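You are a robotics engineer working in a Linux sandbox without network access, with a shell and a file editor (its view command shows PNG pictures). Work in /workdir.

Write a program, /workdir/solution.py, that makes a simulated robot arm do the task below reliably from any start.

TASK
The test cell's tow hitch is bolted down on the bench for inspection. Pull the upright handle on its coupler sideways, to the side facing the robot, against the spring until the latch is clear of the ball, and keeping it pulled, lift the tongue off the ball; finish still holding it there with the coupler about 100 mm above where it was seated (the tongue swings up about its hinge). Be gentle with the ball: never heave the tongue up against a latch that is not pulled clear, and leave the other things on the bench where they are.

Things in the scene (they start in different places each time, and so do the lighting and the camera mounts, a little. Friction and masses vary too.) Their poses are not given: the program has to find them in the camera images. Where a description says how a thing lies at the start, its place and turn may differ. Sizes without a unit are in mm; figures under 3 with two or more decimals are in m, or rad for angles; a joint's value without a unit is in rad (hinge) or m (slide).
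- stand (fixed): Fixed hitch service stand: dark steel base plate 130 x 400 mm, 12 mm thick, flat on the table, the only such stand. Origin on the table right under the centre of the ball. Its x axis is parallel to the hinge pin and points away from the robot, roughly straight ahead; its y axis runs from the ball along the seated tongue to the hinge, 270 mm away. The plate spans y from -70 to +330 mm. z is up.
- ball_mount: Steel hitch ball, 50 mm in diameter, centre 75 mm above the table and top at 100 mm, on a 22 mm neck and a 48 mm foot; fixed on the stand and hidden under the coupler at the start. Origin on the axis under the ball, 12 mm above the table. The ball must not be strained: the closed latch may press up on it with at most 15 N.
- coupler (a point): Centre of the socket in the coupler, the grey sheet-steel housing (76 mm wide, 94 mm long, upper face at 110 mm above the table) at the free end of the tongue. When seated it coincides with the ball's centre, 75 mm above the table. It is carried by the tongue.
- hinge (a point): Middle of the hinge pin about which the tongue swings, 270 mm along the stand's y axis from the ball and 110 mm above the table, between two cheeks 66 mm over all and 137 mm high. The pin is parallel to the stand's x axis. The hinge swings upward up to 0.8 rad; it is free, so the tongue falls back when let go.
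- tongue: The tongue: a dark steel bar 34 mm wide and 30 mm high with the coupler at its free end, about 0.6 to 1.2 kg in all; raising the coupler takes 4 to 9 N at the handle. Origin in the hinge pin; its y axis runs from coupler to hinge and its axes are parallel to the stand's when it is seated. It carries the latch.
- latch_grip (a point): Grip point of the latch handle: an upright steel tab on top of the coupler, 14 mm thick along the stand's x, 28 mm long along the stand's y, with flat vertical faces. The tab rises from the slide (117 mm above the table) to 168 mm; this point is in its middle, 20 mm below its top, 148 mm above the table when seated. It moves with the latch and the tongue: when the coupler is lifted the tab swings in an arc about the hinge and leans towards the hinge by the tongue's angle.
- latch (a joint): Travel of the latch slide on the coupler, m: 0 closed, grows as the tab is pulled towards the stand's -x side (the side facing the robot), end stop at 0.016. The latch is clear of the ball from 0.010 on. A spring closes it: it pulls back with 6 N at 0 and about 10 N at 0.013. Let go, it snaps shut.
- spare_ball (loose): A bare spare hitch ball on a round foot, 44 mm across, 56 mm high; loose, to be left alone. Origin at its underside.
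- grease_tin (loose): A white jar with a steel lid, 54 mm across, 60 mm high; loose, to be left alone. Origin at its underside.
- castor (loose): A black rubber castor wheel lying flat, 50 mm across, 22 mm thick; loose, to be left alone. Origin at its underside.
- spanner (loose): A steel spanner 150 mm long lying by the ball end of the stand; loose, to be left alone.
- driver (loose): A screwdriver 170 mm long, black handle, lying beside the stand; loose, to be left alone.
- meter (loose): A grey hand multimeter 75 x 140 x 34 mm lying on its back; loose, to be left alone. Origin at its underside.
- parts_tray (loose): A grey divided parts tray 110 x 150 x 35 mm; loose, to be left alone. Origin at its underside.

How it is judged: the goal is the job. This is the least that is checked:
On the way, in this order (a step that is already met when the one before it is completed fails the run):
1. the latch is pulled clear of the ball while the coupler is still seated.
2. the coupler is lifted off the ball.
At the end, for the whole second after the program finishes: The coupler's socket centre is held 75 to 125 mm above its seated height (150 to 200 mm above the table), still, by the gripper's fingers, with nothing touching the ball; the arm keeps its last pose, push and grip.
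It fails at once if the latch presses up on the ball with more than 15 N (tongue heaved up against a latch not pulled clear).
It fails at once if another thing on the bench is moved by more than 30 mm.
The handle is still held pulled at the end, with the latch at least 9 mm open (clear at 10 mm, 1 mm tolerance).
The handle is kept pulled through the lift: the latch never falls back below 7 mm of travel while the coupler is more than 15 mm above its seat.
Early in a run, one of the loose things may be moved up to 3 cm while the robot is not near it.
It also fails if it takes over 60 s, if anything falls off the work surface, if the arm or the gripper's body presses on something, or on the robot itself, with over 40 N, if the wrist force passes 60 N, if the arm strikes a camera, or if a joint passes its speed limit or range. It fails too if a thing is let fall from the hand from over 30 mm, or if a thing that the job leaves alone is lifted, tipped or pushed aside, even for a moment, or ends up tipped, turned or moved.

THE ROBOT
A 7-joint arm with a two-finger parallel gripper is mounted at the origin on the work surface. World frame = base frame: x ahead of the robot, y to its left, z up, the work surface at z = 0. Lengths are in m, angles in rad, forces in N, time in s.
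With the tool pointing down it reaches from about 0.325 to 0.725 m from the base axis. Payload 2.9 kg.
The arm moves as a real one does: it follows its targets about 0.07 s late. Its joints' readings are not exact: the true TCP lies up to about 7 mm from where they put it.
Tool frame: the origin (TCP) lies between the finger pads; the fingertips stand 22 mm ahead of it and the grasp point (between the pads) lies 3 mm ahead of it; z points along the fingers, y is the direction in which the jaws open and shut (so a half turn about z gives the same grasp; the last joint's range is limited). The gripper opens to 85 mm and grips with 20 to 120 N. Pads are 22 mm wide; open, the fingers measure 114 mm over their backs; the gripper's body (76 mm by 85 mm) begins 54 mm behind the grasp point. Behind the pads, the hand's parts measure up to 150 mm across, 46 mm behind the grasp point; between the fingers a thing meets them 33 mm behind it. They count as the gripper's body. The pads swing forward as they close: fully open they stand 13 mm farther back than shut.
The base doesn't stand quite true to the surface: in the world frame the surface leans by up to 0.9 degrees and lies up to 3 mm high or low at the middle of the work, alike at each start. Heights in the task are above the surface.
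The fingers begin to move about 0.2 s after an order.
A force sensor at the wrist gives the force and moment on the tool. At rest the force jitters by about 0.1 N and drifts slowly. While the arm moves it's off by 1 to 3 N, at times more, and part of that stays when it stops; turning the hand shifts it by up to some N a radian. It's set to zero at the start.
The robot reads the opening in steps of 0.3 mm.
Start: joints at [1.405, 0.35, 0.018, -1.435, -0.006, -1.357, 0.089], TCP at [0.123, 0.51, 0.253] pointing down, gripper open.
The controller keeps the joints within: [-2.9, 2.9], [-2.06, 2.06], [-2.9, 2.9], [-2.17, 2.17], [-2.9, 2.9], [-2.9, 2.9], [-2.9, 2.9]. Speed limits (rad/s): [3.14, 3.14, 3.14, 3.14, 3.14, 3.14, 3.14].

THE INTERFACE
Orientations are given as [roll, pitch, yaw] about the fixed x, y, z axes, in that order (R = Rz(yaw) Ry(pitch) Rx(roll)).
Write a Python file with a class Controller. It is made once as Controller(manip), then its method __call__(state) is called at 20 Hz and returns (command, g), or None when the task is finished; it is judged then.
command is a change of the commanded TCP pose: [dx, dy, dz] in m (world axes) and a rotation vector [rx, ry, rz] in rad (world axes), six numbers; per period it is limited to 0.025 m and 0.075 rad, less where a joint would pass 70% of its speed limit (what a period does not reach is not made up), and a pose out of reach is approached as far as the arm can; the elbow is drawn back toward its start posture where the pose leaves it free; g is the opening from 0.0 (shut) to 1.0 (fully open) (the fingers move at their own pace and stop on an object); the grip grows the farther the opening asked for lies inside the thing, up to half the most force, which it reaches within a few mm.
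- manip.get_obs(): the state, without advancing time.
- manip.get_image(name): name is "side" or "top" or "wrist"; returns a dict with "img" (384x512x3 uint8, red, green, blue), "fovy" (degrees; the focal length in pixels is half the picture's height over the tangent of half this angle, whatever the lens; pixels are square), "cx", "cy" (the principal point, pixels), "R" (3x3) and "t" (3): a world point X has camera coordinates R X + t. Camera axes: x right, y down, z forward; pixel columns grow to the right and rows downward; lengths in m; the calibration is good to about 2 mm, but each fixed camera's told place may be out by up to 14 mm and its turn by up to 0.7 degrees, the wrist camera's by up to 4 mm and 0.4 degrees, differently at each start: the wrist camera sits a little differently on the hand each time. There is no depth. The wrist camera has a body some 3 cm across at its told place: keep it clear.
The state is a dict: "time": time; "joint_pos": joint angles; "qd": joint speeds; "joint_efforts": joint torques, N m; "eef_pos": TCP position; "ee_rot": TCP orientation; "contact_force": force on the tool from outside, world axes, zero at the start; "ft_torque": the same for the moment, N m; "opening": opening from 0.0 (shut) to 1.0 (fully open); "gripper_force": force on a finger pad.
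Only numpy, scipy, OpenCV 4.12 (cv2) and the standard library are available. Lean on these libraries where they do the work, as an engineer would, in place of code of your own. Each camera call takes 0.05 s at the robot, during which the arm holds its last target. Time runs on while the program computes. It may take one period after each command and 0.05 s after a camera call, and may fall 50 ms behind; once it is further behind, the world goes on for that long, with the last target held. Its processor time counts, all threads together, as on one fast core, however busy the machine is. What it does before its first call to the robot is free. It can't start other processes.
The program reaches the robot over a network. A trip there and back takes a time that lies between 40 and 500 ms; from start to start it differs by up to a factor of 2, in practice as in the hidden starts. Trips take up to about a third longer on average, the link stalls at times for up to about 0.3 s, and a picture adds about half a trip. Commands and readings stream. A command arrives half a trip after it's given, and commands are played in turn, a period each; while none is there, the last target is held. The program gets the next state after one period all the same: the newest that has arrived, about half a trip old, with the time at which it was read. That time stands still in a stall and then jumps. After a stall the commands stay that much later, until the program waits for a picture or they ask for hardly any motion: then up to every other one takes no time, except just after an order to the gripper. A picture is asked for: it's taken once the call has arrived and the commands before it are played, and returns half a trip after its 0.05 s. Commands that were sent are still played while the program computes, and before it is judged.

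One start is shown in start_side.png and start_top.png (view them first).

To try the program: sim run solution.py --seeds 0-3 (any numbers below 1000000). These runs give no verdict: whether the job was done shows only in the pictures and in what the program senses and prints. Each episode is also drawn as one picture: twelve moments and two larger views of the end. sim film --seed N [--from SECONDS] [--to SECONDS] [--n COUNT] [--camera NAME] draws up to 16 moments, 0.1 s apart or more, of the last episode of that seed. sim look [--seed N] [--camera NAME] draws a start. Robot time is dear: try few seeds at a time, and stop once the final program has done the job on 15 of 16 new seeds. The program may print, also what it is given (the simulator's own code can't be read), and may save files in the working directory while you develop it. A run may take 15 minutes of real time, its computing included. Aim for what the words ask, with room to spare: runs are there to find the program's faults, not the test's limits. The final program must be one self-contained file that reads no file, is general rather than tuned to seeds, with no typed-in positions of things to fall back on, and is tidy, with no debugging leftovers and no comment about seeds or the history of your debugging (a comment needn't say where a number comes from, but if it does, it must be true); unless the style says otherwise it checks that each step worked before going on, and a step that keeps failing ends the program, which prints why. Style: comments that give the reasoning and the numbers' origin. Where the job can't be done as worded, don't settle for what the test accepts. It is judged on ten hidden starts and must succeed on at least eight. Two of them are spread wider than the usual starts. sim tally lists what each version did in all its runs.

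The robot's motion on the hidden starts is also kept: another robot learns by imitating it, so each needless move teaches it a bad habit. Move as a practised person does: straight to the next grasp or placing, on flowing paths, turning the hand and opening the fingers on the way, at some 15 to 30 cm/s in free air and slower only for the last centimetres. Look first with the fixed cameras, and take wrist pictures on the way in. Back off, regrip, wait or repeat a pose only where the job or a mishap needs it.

View /workdir/start_side.png

View /workdir/start_top.png

```bash
cd /workdir; ls -la; sim --help; sim run --help; sim look --help; sim film --help; python3 -V; nproc
```

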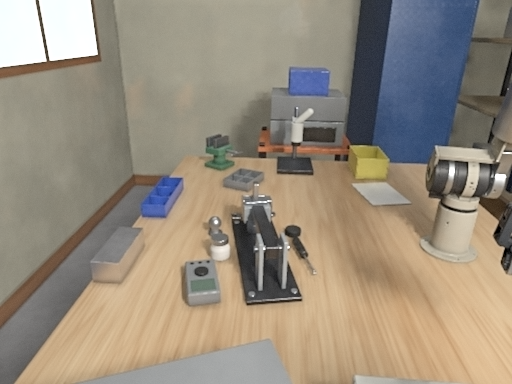

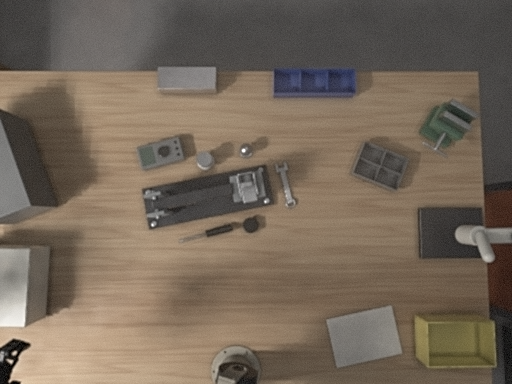

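```text
total 536
drwxr-xr-x  3 agent agent   4096 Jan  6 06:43 .
drwxr-xr-x 23 root  root    4096 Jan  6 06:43 ..
drwxr-xr-x  2 agent agent   4096 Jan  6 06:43 pics
-rw-r--r--  1 agent agent 246321 Jan  1  1970 start_side.png
-rw-r--r--  1 agent agent 284743 Jan  1  1970 start_top.png
usage: sim [-h] {run,look,film,tally} ...

positional arguments:
  {run,look,film,tally}

options:
  -h, --help            show this help message and exit
usage: sim run [-h] [--seeds SEEDS] [--film] program

positional arguments:
  program

options:
  -h, --help     show this help message and exit
  --seeds SEEDS
  --film
usage: sim look [-h] [--seed SEED] [--camera CAMERA]

options:
  -h, --help       show this help message and exit
  --seed SEED
  --camera CAMERA
usage: sim film [-h] [--seed SEED] [--from START] [--to STOP] [--n N]
                [--camera CAMERA]

options:
  -h, --help       show this help message and exit
  --seed SEED
  --from START
  --to STOP
  --n N
  --camera CAMERA
Python 3.13.15
4
```

```bash
cd /workdir; for s in 0 1 2 3; do sim look --seed $s; done; sim look --seed 0 --camera wrist; ls -la pics; sim tally; python3 -c "import cv2,scipy,numpy;print(cv2.__version__,scipy.__version__,numpy.__version__)"; pip list 2>/dev/null
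```

```text
picture: /workdir/pics/look_1.png
picture: /workdir/pics/look_2.png
picture: /workdir/pics/look_3.png
picture: /workdir/pics/look_4.png
picture: /workdir/pics/look_5.png
total 1212
drwxr-xr-x 2 agent agent   4096 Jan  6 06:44 .
drwxr-xr-x 3 agent agent   4096 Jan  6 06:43 ..
-rw-r--r-- 1 agent agent 242628 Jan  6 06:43 look_1.png
-rw-r--r-- 1 agent agent 262104 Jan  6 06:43 look_2.png
-rw-r--r-- 1 agent agent 240196 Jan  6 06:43 look_3.png
-rw-r--r-- 1 agent agent 241958 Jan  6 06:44 look_4.png
-rw-r--r-- 1 agent agent 236913 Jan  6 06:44 look_5.png
no runs yet
4.12.0 1.16.1 2.3.5
```

View /workdir/pics/look_1.png

View /workdir/pics/look_5.png

```bash
cd /workdir; for s in $(seq 0 11); do sim look --seed $s --camera top; done; python3 -c "
import cv2,numpy as np
im=[cv2.imread(f'pics/look_{i}.png') for i in range(6,18)]
cv2.imwrite('m.png',np.vstack([np.hstack(im[i*3:i*3+3]) for i in range(4)]))"
```

View /workdir/m.png

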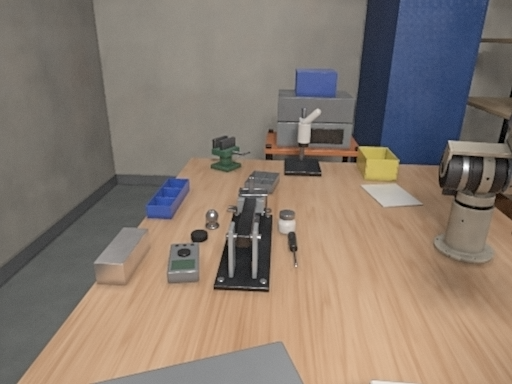

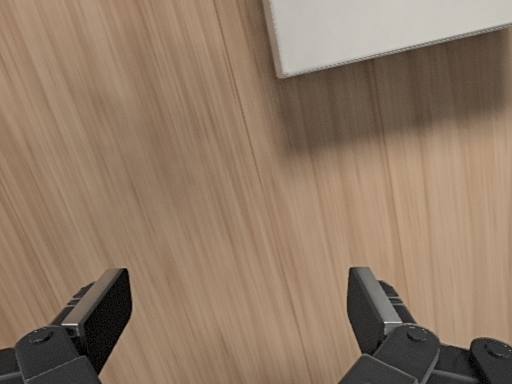

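```text
picture: /workdir/pics/look_6.png
picture: /workdir/pics/look_7.png
picture: /workdir/pics/look_8.png
picture: /workdir/pics/look_9.png
picture: /workdir/pics/look_10.png
picture: /workdir/pics/look_11.png
picture: /workdir/pics/look_12.png
picture: /workdir/pics/look_13.png
picture: /workdir/pics/look_14.png
picture: /workdir/pics/look_15.png
picture: /workdir/pics/look_16.png
picture: /workdir/pics/look_17.png
```

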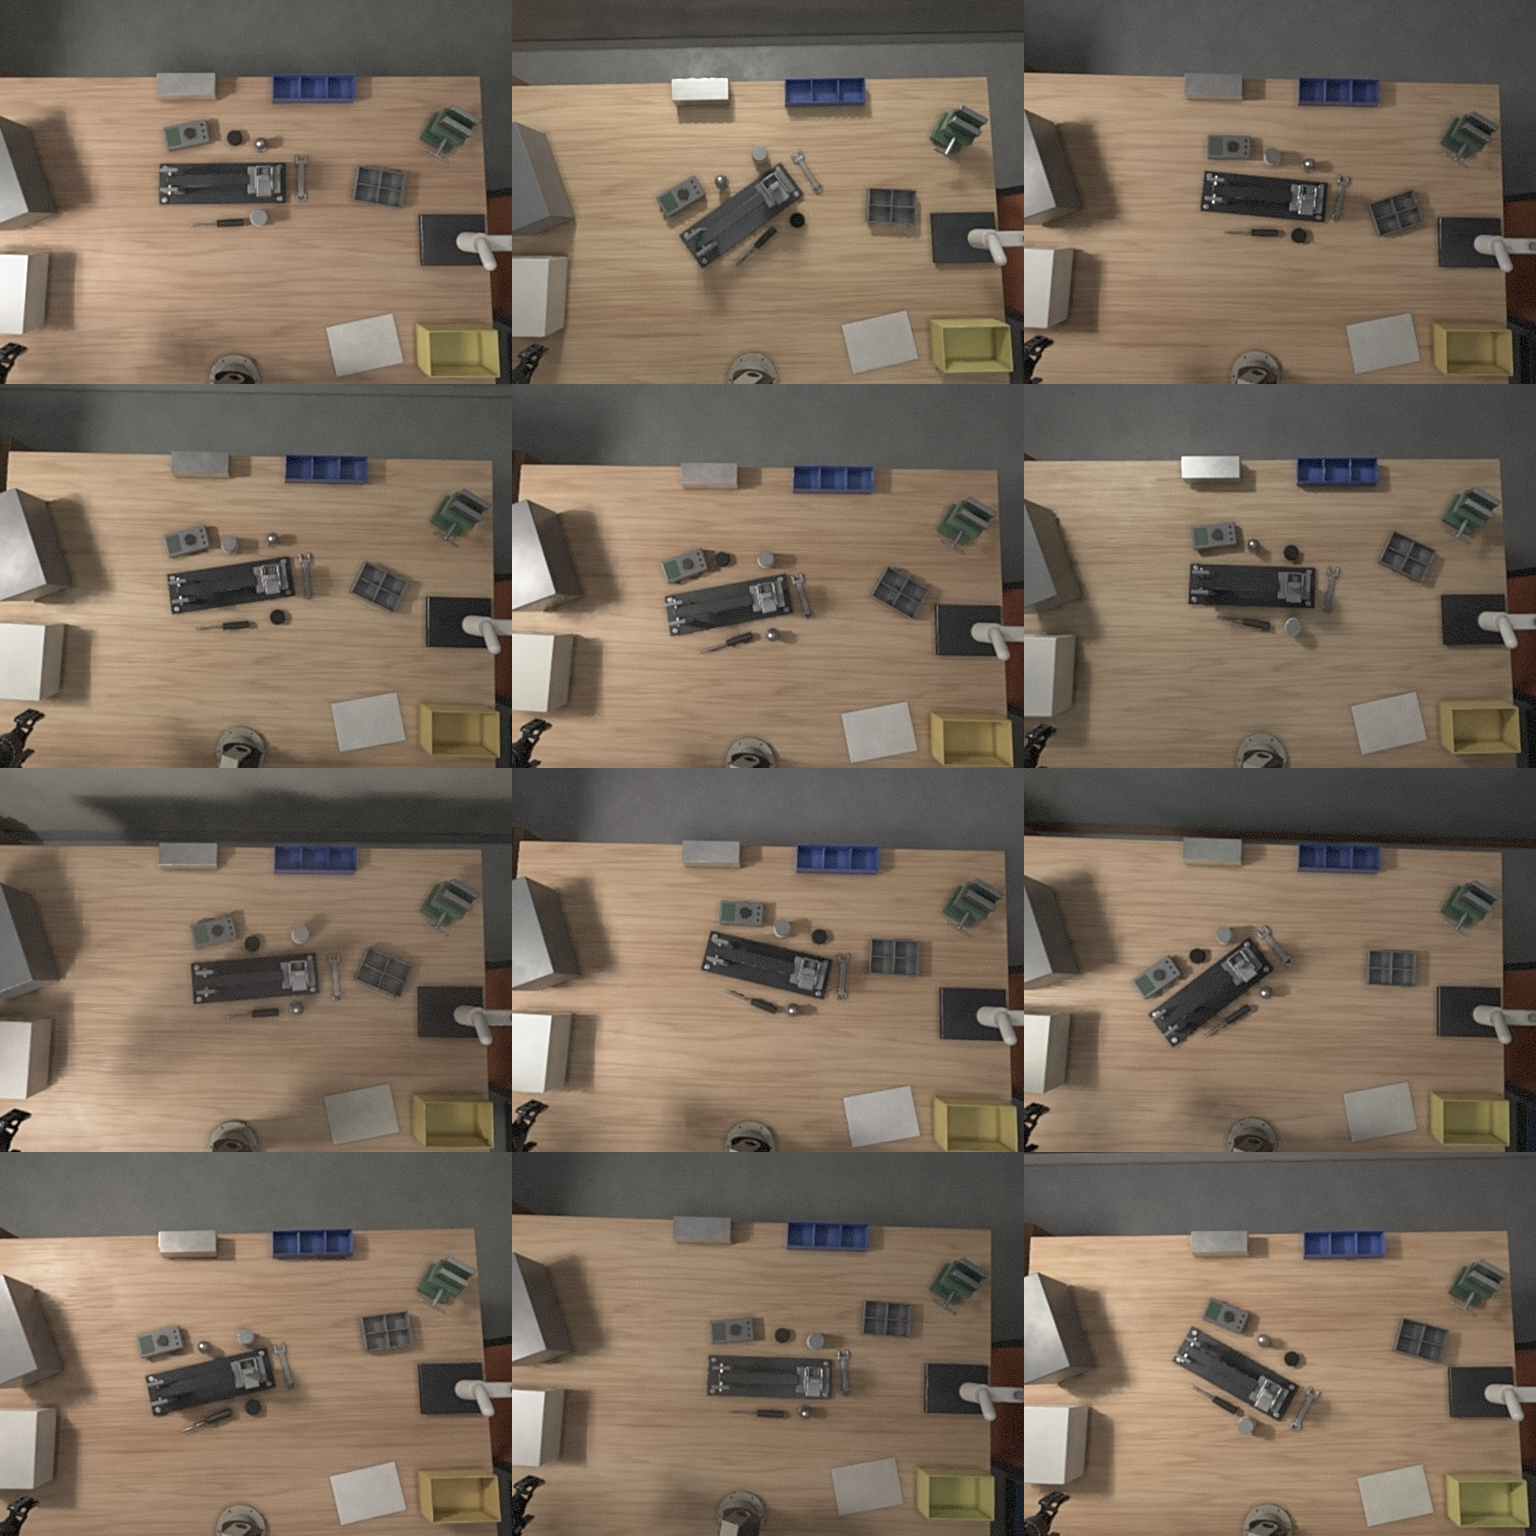

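```bash
cd /workdir; mkdir -p dev data; cat > dev/probe.py <<'E'
import numpy as np, pickle, time
class Controller:
    def __init__(s,m): s.m=m; s.n=0
    def __call__(s,st):
        s.n+=1
        if s.n==1:
            print(st); d={}
            for c in ('top','side','wrist'):
                d[c]=s.m.get_image(c); print(c,{k:v for k,v in d[c].items() if k!='img'}, s.m.get_obs()['time'])
            d['st']=st
            pickle.dump(d,open('/workdir/data/probe.pkl','wb'))
        print(st['time'])
        if s.n>6: return None
        return np.zeros(6),1.0
E
sim run dev/probe.py --seeds 0; ls data
```

```text
seed 0: ran (2.63 s)
  peaks (forces smoothed over 0.04 s; joint_speed as a share of its limit): {'wrist_N': 0.82, 'joint_speed': 0.01}
  printed:
    {'time': 0.0, 'joint_pos': array([ 1.40079251,  0.35483616,  0.02231566, -1.44140522, -0.00578635,
           -1.35632141,  0.09046165]), 'qd': array([-0.00110501,  0.00107726, -0.00087121, -0.00141062,  0.0015761 ,
            0.0030979 ,  0.00028088]), 'joint_efforts': array([ 8.86656230e-02, -2.32948428e+01, -1.43779790e+00,  1.22963960e+01,
           -2.27672655e+00, -1.04548137e-02,  5.08832965e-02]), 'eef_pos': array([0.12279518, 0.50850898, 0.24786286]), 'ee_rot': array([-3.14047137,  0.01102895,  1.33259259]), 'contact_force': array([0., 0., 0.]), 'ft_torque': array([-0.00309612, -0.00200269, -0.00465706]), 'gripper_force': 0.0, 'opening': 1.0005737704918034}
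    top {'fovy': 52.09755743830478, 'cx': 262.3303157336169, 'cy': 188.80185749642135, 'R': array([[-0.01305116, -0.99990685,  0.0039939 ],
           [-0.99618892,  0.01265793, -0.08629838],
           [ 0.08623979, -0.00510498, -0.99626133]]), 't': array([-0.07851623,  0.58876097,  1.2011011 ])} 0.2333
    side {'fovy': 52.96192988249695, 'cx': 258.03000925571865, 'cy': 194.00998464786542, 'R': array([[-0.99783085, -0.06319426,  0.01844104],
           [-0.04108107,  0.37887216, -0.92453676],
           [ 0.05143862, -0.92328889, -0.38064642]]), 't': array([0.5711338 , 0.14566307, 1.07730506])} 0.5417
    wrist {'fovy': 55.15510291903872, 'cx': 262.09621538850877, 'cy': 195.49590701623507, 'R': array([[ 9.71943077e-01, -2.35216020e-01, -2.80366771e-04],
           [-2.23777421e-01, -9.25043176e-01,  3.06950790e-01],
           [-7.24590946e-02, -2.98275956e-01, -9.51725346e-01]]), 't': array([-0.009438  ,  0.45869078,  0.53455936])} 0.8583
    0.0
    0.9083
    0.9583
    1.0083
    1.0583
    1.1083
    1.15
seed 0 drawn, picture: /workdir/pics/film_1_0.png
1 run
probe.pkl
```

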